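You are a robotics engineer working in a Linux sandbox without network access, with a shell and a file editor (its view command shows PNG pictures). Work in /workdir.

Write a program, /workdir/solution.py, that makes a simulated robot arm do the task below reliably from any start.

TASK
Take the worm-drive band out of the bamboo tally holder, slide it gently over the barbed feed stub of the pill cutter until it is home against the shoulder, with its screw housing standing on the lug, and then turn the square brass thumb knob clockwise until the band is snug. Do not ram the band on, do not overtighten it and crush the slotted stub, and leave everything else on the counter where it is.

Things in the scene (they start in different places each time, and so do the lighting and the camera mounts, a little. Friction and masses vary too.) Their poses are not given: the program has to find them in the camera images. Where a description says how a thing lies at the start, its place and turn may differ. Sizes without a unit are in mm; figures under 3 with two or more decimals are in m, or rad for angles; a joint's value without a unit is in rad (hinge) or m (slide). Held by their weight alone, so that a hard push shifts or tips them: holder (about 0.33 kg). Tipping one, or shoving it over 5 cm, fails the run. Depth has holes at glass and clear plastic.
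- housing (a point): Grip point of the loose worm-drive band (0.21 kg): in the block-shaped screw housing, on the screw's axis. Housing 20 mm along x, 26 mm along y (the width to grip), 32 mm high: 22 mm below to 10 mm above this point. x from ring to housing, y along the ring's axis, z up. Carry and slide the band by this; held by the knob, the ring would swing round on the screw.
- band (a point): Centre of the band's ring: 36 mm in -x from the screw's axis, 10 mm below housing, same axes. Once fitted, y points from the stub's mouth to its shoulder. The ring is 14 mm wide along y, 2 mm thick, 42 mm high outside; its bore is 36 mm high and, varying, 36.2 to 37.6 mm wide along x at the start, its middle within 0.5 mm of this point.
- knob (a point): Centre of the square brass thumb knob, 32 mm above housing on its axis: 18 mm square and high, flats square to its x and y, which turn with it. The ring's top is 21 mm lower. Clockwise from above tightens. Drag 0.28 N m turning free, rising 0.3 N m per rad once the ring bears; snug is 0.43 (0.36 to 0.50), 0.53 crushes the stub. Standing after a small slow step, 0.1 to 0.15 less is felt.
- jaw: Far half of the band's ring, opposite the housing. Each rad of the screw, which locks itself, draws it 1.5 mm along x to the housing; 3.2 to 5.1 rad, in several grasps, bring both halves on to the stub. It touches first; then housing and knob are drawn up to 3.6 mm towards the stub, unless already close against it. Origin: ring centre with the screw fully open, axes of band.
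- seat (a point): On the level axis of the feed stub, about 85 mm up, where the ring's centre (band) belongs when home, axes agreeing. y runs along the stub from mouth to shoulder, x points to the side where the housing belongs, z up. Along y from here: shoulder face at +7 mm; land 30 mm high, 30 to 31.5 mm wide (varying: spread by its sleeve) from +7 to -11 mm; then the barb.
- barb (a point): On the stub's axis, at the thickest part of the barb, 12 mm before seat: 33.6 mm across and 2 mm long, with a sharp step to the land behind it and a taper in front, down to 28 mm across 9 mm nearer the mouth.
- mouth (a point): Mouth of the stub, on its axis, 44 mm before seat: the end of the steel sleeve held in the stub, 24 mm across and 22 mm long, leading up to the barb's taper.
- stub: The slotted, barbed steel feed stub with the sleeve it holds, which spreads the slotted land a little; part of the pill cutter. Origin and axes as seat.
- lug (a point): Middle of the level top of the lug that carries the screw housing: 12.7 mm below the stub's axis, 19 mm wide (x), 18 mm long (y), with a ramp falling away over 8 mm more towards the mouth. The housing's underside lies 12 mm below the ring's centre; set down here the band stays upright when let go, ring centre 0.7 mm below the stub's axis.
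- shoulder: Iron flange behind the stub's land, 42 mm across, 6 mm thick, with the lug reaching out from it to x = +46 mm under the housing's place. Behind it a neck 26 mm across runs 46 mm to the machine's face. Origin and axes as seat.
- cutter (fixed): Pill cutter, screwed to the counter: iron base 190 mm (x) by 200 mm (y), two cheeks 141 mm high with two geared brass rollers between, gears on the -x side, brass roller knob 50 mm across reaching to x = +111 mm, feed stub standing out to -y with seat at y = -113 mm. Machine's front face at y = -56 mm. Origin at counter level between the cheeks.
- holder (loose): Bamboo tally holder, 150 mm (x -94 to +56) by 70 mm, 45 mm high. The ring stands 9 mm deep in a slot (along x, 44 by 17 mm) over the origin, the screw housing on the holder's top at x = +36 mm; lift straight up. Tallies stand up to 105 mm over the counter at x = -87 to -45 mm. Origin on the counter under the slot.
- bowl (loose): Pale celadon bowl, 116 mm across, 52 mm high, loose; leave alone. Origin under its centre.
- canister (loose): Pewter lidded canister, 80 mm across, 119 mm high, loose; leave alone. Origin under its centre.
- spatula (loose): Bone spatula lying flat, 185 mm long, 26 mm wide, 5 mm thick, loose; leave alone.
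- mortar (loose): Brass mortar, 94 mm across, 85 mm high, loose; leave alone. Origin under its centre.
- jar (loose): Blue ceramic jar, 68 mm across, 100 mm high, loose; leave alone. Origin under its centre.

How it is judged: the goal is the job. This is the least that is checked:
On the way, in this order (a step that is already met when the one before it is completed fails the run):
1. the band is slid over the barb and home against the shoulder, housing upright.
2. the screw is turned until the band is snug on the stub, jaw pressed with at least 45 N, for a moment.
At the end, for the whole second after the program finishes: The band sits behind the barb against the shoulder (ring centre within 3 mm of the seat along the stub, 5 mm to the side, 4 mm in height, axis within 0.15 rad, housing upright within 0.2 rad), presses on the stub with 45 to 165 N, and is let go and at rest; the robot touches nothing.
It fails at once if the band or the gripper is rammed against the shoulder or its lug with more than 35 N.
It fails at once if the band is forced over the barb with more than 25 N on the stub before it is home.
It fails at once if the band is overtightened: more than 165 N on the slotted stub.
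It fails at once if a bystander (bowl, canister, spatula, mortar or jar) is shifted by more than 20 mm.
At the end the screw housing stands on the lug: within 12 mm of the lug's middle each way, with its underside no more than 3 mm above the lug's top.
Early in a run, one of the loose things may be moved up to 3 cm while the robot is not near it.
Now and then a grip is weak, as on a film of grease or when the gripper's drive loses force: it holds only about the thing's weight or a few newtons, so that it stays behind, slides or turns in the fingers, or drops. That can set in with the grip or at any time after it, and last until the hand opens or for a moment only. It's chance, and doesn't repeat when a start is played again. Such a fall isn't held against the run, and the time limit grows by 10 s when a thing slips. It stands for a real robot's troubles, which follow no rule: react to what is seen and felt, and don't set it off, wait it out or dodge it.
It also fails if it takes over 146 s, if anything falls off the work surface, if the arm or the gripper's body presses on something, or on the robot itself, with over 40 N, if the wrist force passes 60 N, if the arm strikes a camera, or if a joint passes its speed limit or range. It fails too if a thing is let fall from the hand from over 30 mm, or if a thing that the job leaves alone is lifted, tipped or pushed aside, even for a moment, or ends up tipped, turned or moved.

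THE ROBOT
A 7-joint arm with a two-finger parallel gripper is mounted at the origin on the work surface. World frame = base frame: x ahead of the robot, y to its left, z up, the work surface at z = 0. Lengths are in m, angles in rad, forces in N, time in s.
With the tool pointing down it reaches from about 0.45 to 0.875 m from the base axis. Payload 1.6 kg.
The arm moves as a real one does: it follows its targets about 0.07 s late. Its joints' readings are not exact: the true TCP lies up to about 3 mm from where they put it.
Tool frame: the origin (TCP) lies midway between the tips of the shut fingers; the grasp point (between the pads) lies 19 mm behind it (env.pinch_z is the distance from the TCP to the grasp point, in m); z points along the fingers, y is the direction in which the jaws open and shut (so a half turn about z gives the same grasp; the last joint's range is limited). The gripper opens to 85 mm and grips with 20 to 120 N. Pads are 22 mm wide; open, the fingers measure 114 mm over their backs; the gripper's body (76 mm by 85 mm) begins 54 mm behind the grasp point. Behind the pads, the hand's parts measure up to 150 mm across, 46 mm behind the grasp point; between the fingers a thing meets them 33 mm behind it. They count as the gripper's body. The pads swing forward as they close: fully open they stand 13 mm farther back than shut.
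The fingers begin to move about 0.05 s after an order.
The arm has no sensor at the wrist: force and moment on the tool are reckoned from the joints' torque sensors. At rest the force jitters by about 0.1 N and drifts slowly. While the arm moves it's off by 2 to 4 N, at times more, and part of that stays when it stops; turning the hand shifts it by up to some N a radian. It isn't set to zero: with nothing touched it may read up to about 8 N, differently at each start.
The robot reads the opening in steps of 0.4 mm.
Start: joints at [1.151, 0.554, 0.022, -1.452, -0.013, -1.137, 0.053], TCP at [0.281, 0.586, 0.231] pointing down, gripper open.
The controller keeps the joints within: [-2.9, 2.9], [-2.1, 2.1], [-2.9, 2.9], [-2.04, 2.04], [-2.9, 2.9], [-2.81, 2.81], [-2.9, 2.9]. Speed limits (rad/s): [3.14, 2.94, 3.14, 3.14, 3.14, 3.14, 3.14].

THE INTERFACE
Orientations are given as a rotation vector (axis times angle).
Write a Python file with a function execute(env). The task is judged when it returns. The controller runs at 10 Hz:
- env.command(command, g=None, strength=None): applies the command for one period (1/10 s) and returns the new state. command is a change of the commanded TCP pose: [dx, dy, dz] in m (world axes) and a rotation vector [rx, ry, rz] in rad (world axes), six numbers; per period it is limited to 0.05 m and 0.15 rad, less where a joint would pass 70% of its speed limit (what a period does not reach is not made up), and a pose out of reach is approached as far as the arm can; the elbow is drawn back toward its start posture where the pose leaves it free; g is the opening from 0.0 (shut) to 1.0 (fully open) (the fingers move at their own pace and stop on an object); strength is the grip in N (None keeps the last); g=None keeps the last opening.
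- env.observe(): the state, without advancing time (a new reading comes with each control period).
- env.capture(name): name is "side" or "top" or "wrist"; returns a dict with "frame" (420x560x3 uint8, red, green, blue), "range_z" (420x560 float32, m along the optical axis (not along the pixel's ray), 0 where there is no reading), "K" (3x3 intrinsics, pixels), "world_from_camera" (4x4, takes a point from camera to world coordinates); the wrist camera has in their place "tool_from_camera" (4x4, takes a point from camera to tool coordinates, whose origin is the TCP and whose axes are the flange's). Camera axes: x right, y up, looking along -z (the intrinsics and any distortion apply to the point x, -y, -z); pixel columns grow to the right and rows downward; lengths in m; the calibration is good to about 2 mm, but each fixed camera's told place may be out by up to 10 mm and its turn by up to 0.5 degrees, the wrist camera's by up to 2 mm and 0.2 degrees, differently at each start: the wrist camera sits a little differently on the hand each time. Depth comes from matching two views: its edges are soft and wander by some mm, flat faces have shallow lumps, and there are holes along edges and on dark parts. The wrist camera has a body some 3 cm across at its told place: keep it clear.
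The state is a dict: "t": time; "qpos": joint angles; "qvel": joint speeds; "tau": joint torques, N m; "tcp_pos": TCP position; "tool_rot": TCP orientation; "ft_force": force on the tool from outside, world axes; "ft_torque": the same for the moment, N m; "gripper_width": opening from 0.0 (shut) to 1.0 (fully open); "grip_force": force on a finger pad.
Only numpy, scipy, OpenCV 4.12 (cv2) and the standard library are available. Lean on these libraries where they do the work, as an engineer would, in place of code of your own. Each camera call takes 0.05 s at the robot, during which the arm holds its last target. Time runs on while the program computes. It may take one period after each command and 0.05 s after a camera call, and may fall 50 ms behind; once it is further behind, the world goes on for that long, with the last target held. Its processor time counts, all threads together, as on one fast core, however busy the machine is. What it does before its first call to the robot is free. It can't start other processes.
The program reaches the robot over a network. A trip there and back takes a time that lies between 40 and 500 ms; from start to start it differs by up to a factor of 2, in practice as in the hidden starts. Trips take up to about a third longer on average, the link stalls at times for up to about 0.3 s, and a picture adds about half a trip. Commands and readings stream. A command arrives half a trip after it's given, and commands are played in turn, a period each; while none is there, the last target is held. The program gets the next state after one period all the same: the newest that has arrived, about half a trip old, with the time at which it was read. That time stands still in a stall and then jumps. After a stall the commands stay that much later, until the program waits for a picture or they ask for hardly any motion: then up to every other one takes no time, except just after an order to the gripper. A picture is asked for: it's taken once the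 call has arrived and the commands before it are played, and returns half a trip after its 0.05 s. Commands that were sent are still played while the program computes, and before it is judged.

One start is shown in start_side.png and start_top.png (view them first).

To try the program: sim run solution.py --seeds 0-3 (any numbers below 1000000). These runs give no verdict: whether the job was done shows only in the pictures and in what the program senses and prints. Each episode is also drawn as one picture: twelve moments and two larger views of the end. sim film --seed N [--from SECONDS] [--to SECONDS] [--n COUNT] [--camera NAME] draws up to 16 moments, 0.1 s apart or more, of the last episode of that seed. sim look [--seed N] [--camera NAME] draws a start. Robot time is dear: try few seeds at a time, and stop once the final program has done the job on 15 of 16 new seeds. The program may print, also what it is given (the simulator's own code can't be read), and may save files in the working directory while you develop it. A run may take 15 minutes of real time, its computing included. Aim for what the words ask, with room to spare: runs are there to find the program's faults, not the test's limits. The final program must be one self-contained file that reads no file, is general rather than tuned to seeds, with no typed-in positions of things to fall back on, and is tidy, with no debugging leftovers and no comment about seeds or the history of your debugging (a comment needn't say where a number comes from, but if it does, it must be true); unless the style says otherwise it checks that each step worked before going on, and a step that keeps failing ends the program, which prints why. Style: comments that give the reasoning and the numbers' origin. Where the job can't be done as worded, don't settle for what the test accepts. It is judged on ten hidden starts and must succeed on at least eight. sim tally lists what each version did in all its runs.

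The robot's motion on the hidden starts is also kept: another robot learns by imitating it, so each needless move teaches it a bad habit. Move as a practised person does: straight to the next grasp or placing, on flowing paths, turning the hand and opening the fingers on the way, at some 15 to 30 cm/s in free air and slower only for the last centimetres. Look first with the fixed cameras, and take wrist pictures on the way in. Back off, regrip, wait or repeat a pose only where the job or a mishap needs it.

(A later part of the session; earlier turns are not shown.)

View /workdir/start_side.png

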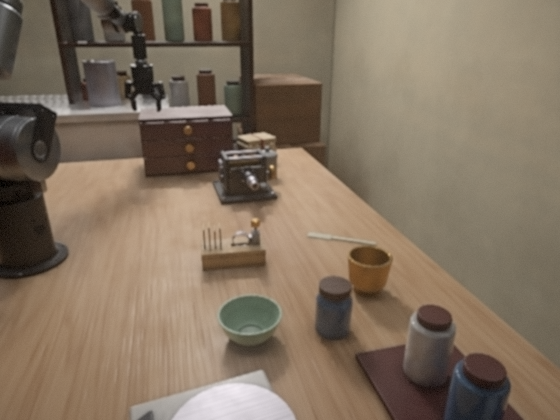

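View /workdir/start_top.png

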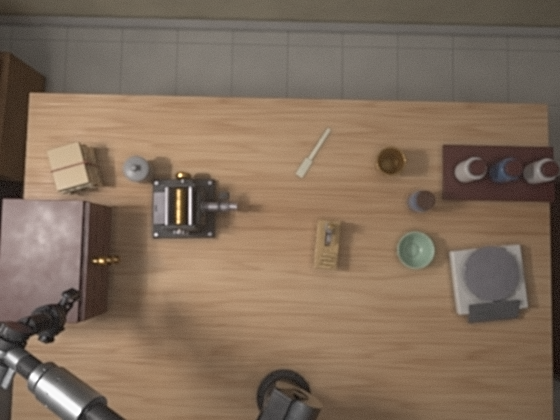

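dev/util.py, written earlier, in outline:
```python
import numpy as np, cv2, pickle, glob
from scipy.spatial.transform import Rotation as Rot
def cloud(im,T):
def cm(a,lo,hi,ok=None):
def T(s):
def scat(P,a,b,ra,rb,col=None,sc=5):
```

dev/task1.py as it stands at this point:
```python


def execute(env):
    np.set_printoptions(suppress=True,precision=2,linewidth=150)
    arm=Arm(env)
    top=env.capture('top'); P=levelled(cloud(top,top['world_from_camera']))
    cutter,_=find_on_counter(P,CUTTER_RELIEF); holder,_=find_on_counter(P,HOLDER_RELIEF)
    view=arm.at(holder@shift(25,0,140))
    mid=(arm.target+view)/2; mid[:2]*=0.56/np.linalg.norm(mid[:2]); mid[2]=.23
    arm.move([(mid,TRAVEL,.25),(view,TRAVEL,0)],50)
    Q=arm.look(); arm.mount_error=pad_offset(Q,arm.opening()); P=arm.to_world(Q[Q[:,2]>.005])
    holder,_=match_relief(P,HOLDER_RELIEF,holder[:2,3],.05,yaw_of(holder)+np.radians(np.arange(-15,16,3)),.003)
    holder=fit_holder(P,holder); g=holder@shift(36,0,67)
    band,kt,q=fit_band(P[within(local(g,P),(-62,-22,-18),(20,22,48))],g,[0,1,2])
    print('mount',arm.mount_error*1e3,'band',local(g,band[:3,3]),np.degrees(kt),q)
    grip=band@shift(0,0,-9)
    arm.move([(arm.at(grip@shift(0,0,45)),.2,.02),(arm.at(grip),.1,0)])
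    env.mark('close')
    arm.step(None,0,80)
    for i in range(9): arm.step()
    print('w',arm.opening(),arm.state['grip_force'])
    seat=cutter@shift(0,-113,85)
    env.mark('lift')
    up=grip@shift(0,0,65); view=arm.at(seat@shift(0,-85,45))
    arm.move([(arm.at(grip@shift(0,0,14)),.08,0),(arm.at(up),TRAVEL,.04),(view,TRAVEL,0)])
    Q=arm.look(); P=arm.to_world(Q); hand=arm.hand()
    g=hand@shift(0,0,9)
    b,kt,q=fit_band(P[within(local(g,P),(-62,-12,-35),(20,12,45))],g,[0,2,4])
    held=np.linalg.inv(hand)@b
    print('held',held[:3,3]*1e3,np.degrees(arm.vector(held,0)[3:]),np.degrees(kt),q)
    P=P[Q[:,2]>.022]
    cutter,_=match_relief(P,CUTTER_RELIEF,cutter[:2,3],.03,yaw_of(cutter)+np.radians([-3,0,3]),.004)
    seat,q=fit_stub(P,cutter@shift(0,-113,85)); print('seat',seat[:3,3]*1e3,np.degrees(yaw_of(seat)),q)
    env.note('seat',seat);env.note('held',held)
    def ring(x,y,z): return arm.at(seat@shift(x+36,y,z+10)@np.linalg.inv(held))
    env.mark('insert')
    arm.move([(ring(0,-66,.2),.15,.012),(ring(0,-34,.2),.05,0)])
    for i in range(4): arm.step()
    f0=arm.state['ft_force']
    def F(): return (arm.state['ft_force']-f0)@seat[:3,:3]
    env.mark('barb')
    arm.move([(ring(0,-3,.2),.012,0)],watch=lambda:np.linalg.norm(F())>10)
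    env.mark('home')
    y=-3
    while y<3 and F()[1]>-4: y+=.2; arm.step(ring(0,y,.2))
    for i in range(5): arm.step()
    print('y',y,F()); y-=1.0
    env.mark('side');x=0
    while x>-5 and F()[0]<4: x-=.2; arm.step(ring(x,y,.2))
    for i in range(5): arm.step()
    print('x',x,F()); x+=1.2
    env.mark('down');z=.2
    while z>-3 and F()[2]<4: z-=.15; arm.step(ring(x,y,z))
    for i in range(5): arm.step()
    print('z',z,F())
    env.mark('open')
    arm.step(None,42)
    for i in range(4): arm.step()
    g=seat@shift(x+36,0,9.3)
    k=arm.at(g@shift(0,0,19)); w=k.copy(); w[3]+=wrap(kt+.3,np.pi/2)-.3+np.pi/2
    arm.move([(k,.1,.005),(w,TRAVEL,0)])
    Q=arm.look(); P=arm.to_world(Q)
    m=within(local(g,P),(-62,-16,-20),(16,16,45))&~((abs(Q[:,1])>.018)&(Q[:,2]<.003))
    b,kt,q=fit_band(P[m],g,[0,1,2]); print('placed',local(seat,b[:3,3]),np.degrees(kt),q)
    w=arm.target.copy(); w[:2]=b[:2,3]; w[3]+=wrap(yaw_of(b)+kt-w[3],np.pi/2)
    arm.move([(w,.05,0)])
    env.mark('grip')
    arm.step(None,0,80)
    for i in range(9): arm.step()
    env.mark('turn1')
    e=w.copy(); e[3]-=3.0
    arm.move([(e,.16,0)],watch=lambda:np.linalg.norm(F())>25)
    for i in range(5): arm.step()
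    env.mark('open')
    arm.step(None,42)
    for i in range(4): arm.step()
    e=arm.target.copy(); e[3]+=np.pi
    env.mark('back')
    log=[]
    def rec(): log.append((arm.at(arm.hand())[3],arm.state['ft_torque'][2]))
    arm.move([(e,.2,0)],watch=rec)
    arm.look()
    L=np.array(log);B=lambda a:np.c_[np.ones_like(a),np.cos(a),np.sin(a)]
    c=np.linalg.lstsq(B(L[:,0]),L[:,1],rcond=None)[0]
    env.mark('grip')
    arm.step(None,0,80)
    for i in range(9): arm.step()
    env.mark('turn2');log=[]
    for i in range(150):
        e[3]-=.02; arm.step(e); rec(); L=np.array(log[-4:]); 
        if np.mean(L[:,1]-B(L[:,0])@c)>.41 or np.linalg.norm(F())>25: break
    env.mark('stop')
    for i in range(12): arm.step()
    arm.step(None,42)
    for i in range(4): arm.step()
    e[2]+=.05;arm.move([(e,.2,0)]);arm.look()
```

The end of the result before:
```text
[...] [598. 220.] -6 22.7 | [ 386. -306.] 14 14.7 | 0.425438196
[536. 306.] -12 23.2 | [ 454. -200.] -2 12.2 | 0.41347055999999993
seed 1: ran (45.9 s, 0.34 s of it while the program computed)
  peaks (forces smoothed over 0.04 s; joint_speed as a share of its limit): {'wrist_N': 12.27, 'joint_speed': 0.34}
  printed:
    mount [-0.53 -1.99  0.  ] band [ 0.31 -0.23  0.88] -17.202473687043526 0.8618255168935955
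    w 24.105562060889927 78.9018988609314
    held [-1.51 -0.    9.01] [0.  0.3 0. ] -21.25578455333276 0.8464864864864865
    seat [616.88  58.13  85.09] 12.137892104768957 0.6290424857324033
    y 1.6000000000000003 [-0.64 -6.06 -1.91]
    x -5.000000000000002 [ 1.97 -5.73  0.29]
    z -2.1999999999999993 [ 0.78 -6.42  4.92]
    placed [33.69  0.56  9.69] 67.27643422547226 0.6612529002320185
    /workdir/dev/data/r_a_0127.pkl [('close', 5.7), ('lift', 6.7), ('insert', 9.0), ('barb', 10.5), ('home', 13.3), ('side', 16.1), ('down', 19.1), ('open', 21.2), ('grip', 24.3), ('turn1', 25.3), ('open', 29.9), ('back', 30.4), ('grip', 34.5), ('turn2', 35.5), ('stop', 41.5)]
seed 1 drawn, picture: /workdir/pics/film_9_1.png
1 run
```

```bash
cd /workdir/dev; cat > pl.py <<'E'
from util import *
import sys
d=pickle.load(open(sys.argv[1],'rb'));L=d['log'];seat=d['notes']['seat']
t=np.array([x[0]['t'] for x in L]);G=lambda k:np.array([x[0][k] for x in L])
R=seat[:3,:3];p=(G('tcp_pos')-seat[:3,3])@R*1e3;c=(np.array([x[1][:3] for x in L])+d['s0']['tcp_pos']-seat[:3,3])@R*1e3
F=G('ft_force')@R;M=G('ft_torque')@R
yaw=np.unwrap([np.arctan2(*T(x[0])[1::-1,0]) for x in L]);cy=yaw[0]+np.array([x[1][5] for x in L])
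def win(a,b): return (t>=a)&(t<=b)
m=win(float(sys.argv[2]),float(sys.argv[3]))
cv2.imwrite('a.png',plot([(n+' act, cmd',t[m],np.c_[p[m,i],c[m,i]]) for i,n in enumerate('xyz')]+[('F',t[m],F[m]-F[m][0]),('M',t[m],M[m]-M[m][0])]))
m=win(float(sys.argv[3]),999)
cv2.imwrite('b.png',plot([('pos',t[m],p[m]-p[m][len(p[m])//4]),('F',t[m],F[m]),('Mz',t[m],M[m,2]),('yaw',t[m],np.c_[yaw[m],cy[m]]),('Mz v yaw',yaw[m],M[m,2]),('w',t[m],G('gripper_width')[m]*85),('gf',t[m],G('grip_force')[m])],H=180))
ims=[s[1]['frame'][...,::-1] for s in d['shots'] if s[0]=='wrist']
ims+=[ims[0]*0]*(-len(ims)%3);cv2.imwrite('c.png',np.vstack([np.hstack(ims[i:i+3]) for i in range(0,len(ims),3)]))
E
python3 pl.py data/r_a_0127.pkl 10.5 22
```

View /workdir/dev/a.png

View /workdir/dev/b.png

View /workdir/dev/c.png

View /workdir/pics/film_9_1.png

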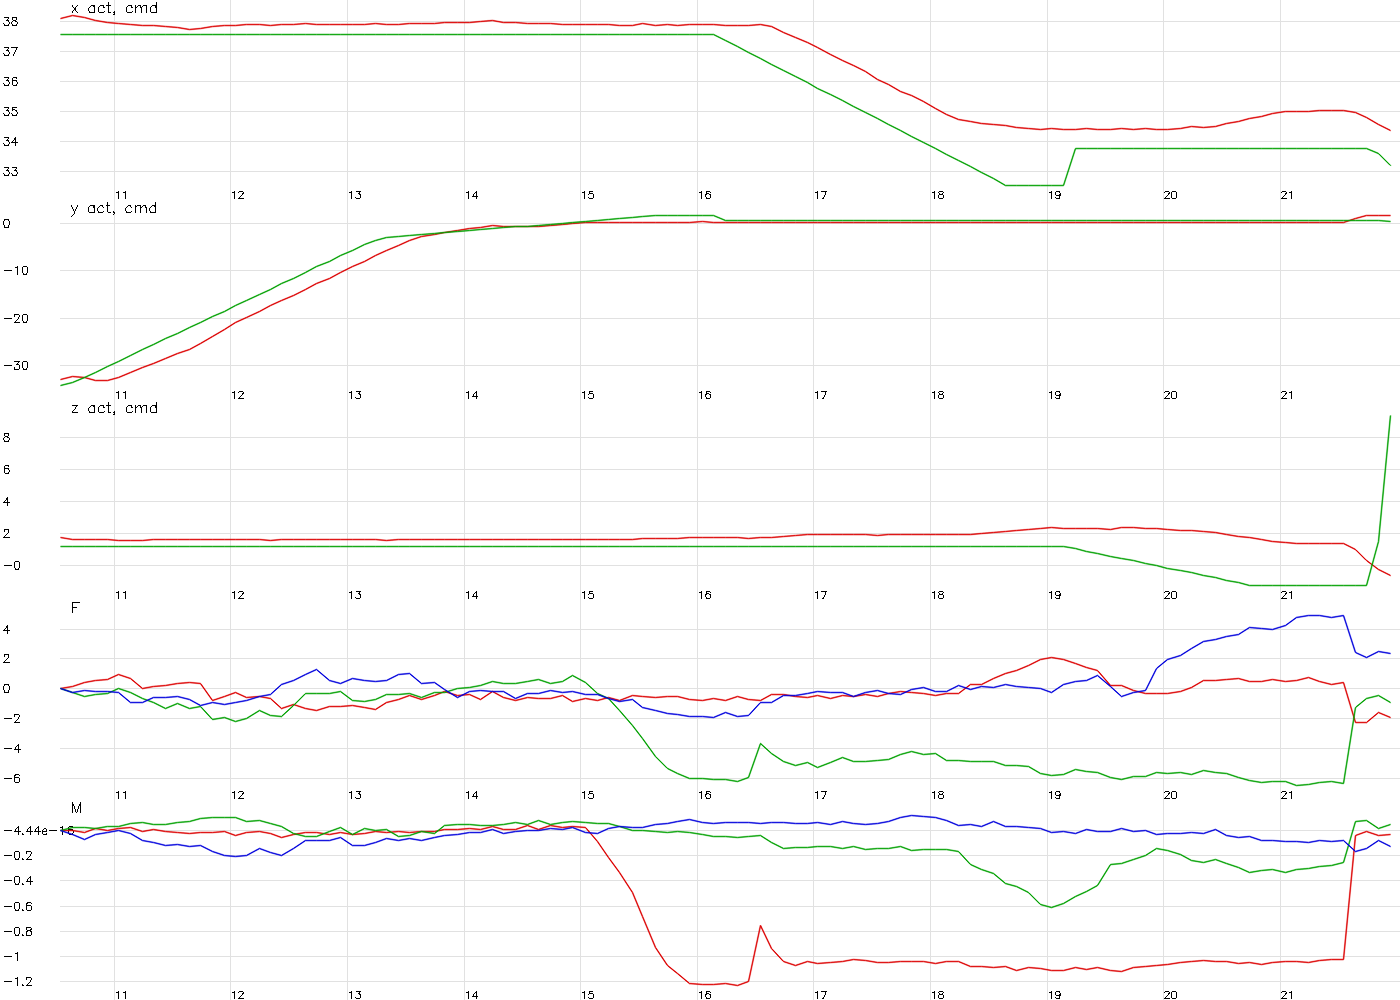

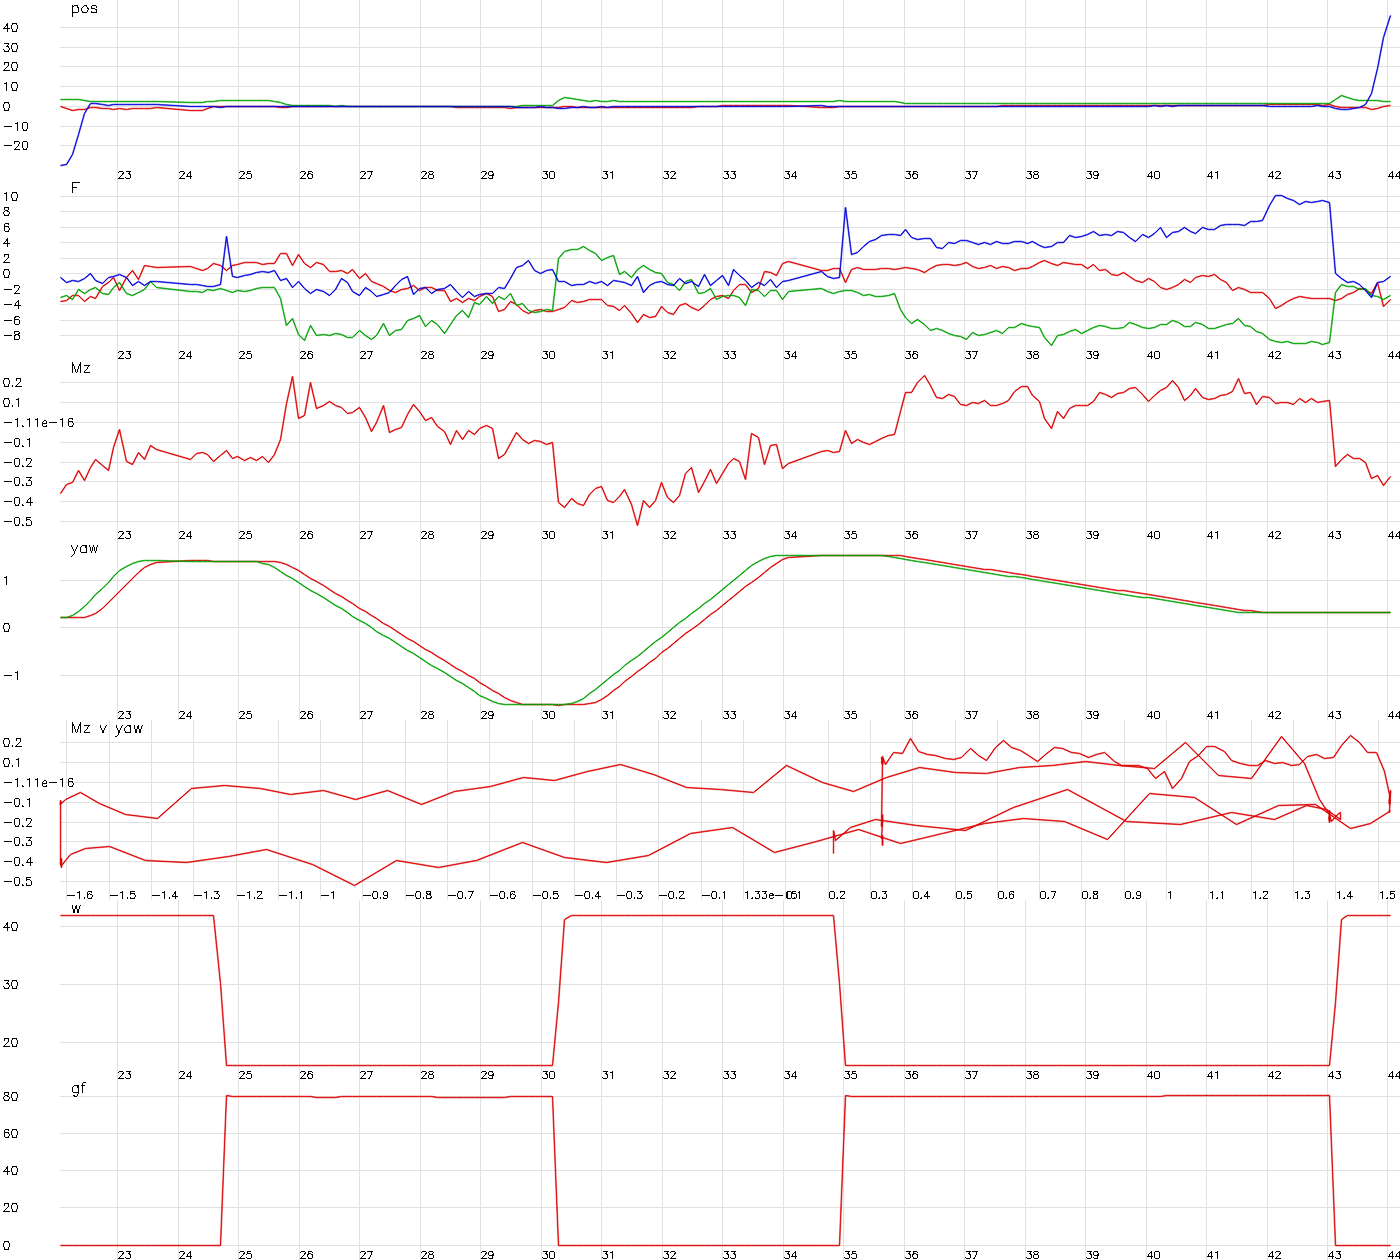

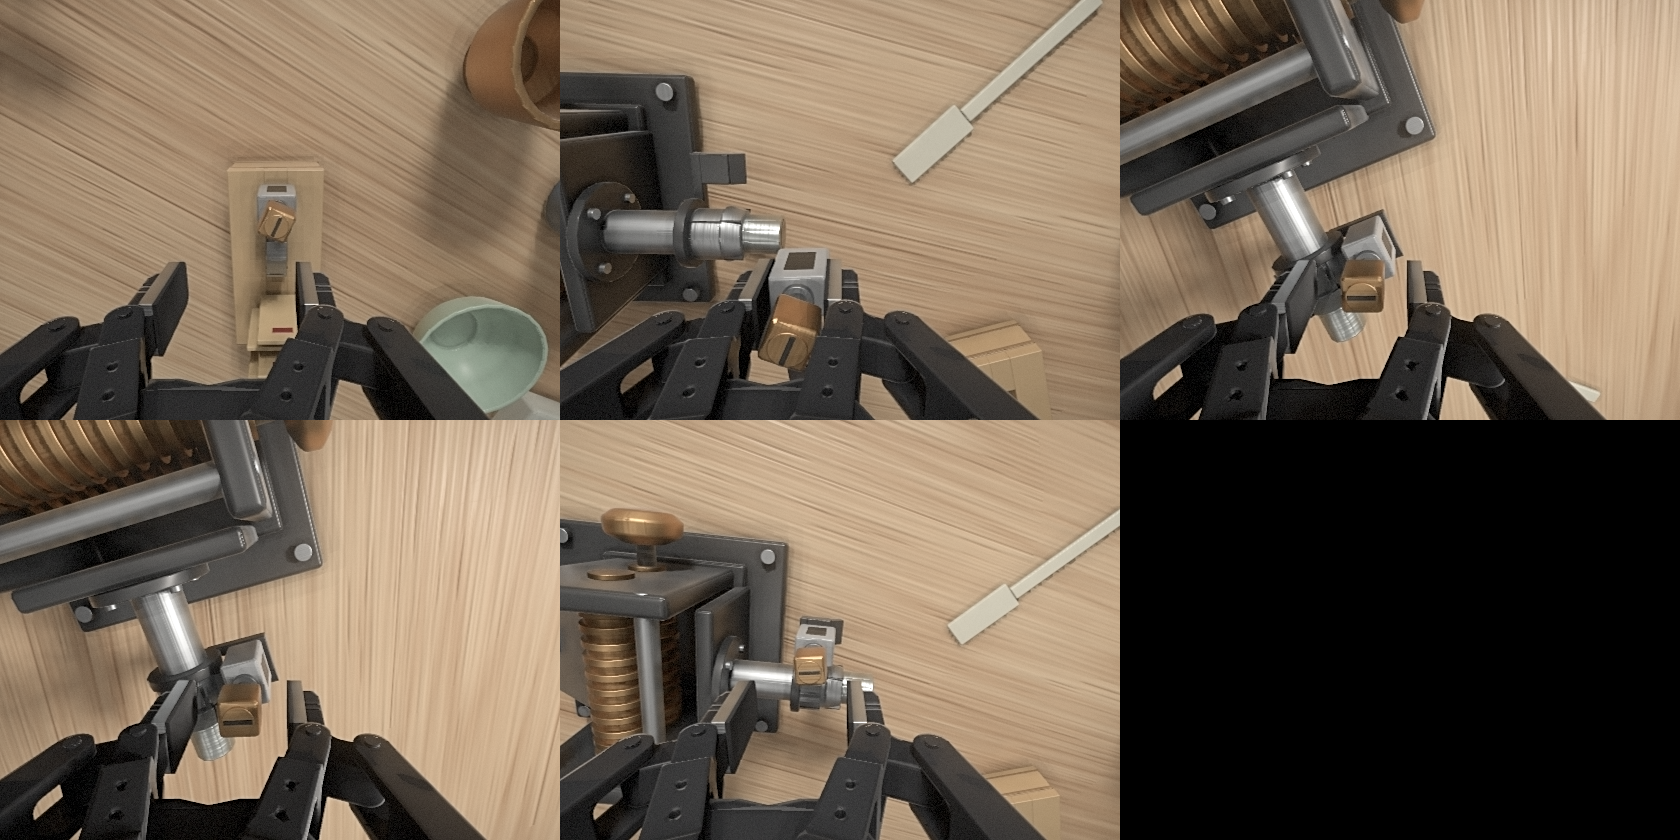

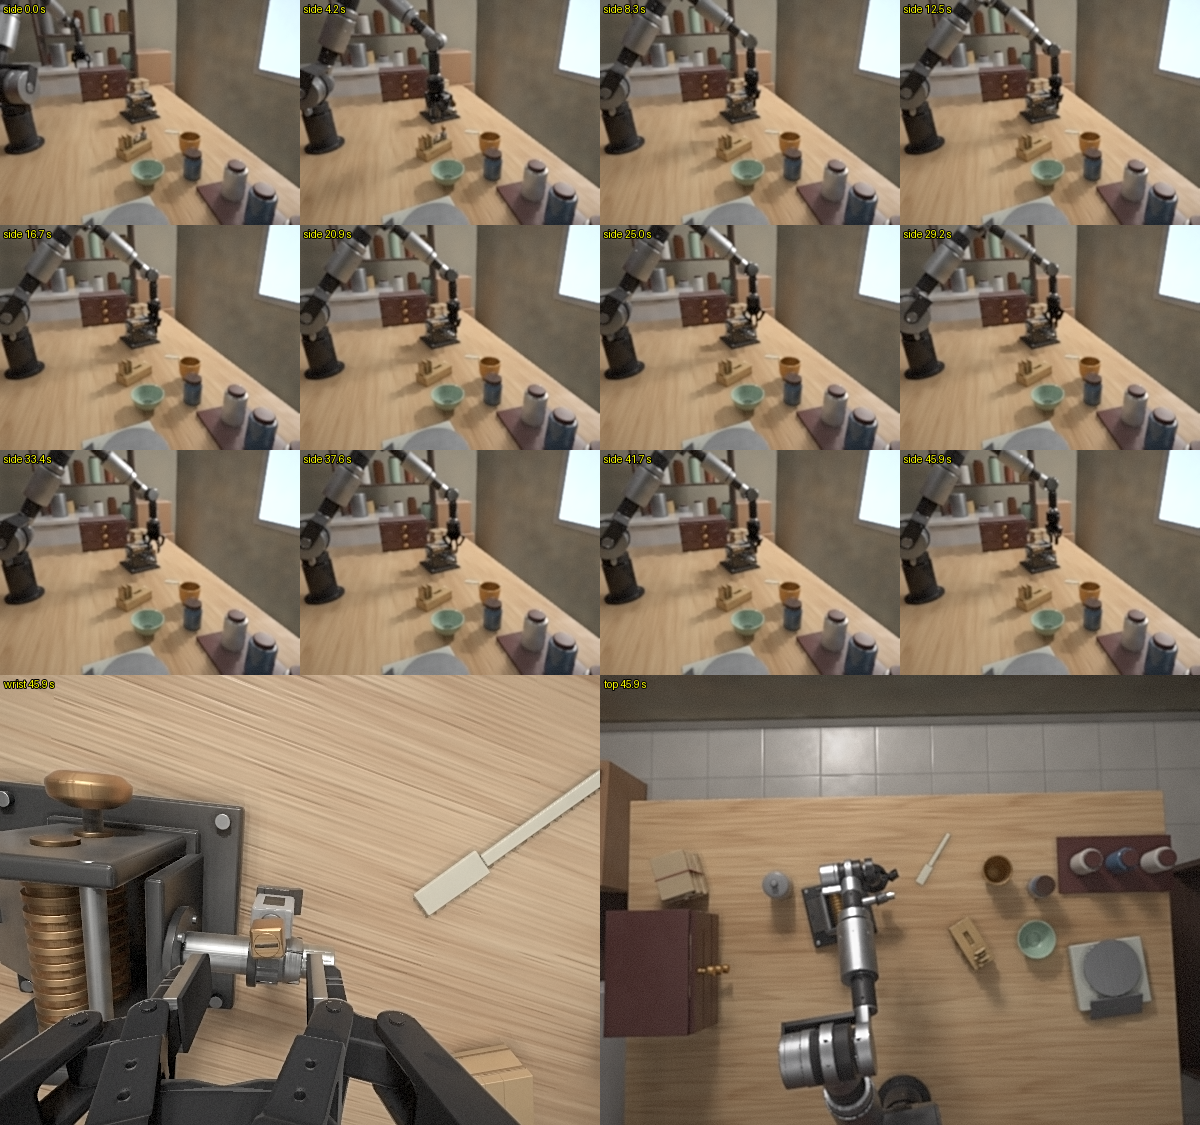

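```bash
cd /workdir/dev; cat > pl2.py <<'E'
from util import *
import sys
out=[]
for f in sys.argv[1:]:
    d=pickle.load(open(f,'rb'));L=d['log'];seat=d['notes']['seat']
    t=np.array([x[0]['t'] for x in L]);G=lambda k:np.array([x[0][k] for x in L])
    R=seat[:3,:3];p=(G('tcp_pos')-seat[:3,3])@R*1e3;c=(np.array([x[1][:3] for x in L])+d['s0']['tcp_pos']-seat[:3,3])@R*1e3
    F=G('ft_force')@R;M=G('ft_torque')@R;w=G('gripper_width')*85
    yaw=np.unwrap([np.arctan2(*T(x[0])[1::-1,0]) for x in L])
    i0=[m[1] for m in d['marks'] if m[0]=='turn1'][0]-20;idx=np.arange(len(t))
    free=(idx>i0)&(w>38)&(idx<len(t)-15)&(abs(np.gradient(yaw))>.01);held=(idx>i0)&(w<20)&(t>0)
    B=np.c_[np.ones(len(t)),np.cos(yaw),np.sin(yaw)];W=np.c_[F,M];W=W-B@np.linalg.lstsq(B[free],W[free],rcond=None)[0]
    a=np.cumsum(np.r_[0,-np.diff(yaw)]*held)[held]
    out.append(plot([('x act cmd',a,np.c_[p[held,0],c[held,0]]),('y',a,np.c_[p[held,1],c[held,1]]),('z',a,np.c_[p[held,2],c[held,2]]),('F',a,W[held,:3]),('Mx My',a,W[held,3:5]),('Mz',a,W[held,5])],W=1400//min(2,len(sys.argv)-1),H=170))
    print(W[free].std(0))
cv2.imwrite('a.png',np.hstack(out))
E
python3 - <<'E'
s=open('task1.py').read()
a=s.index("    env.mark('side')");b=s.index("    env.mark('down')")
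s=s[:a]+"    x=0\n"+s[b:]
s=s.replace("z>-3 and","z>-1.2 and").replace("y-=1.0","y-=1.5").replace("e[3]-=.02;","e[3]-=.025;").replace("log[-4:]","log[-7:]").replace(">.41 or",">.39 or").replace("range(150)","range(125)")
open('task1.py','w').write(s)
E
cat vision.py motion.py task1.py wrap.py | sed 's/TAG/b/' > run.py; cd ..; sim run dev/run.py --seeds 2-3; cd dev; python3 pl2.py data/r_a_0127.pkl; cp a.png b.png; python3 pl2.py data/r_b_*
```

View /workdir/dev/b.png

View /workdir/dev/a.png

```text
seed 2: ran (40.64 s, 0.39 s of it while the program computed)
  peaks (forces smoothed over 0.04 s; joint_speed as a share of its limit): {'wrist_N': 16.18, 'joint_speed': 0.34}
  printed:
    mount [-1.36 -0.63  0.  ] band [-0.92 -2.57  0.66] 58.1064183861674 0.8743768693918246
    w 24.105562060889927 79.58772383068208
    held [ 0.09 -0.    8.68] [ 0.    0.37 -0.  ] 56.179116975516145 0.8545264259549974
    seat [574.03  39.37  84.65] -12.439045956508634 0.7324613555291319
    y 1.8000000000000003 [-0.53 -5.31 -0.46]
    z -1.2999999999999998 [-2.13 -3.2   6.58]
    placed [36.08  0.6   9.44] -30.483106725452497 0.7470277410832232
    /workdir/dev/data/r_b_0164.pkl [('close', 6.2), ('lift', 7.2), ('insert', 9.7), ('barb', 11.1), ('home', 13.9), ('down', 16.8), ('open', 18.2), ('grip', 21.3), ('turn1', 22.3), ('open', 26.9), ('back', 27.4), ('grip', 31.6), ('turn2', 32.6), ('stop', 36.2)]
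seed 3: ran (38.34 s, 0.44 s of it while the program computed)
  peaks (forces smoothed over 0.04 s; joint_speed as a share of its limit): {'wrist_N': 17.17, 'joint_speed': 0.31}
  printed:
    mount [ 0.29 -0.8   0.  ] band [0.31 0.01 0.92] 34.08447833400641 0.8711864406779661
    w 24.105562060889927 78.97207441739738
    held [-0.24 -0.    8.43] [0.   0.29 0.  ] -50.233726521678356 0.853771164699846
    seat [600.86 132.3   85.78] 1.7551787779346917 0.7754364840457556
    y 1.2000000000000004 [-0.73 -6.09 -2.57]
    z -1.2999999999999998 [-3.61 -4.73  5.6 ]
    placed [35.85  0.45  9.18] 42.6618492106245 0.7766798418972332
    /workdir/dev/data/r_b_1394.pkl [('close', 5.5), ('lift', 6.5), ('insert', 8.6), ('barb', 10.1), ('home', 12.9), ('down', 15.5), ('open', 17.0), ('grip', 19.8), ('turn1', 20.8), ('open', 25.4), ('back', 25.9), ('grip', 30.1), ('turn2', 31.1), ('stop', 34.0)]
seed 2 drawn, picture: /workdir/pics/film_11_2.png
seed 3 drawn, picture: /workdir/pics/film_11_3.png
2 run
[0.56730842 0.68433044 0.5497887  0.0334137  0.03885013 0.05750364]
[0.54826603 0.62090528 0.47467835 0.03774361 0.03512623 0.04985261]
[0.58592954 0.66240114 0.57925679 0.04619255 0.04071699 0.02738067]
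```

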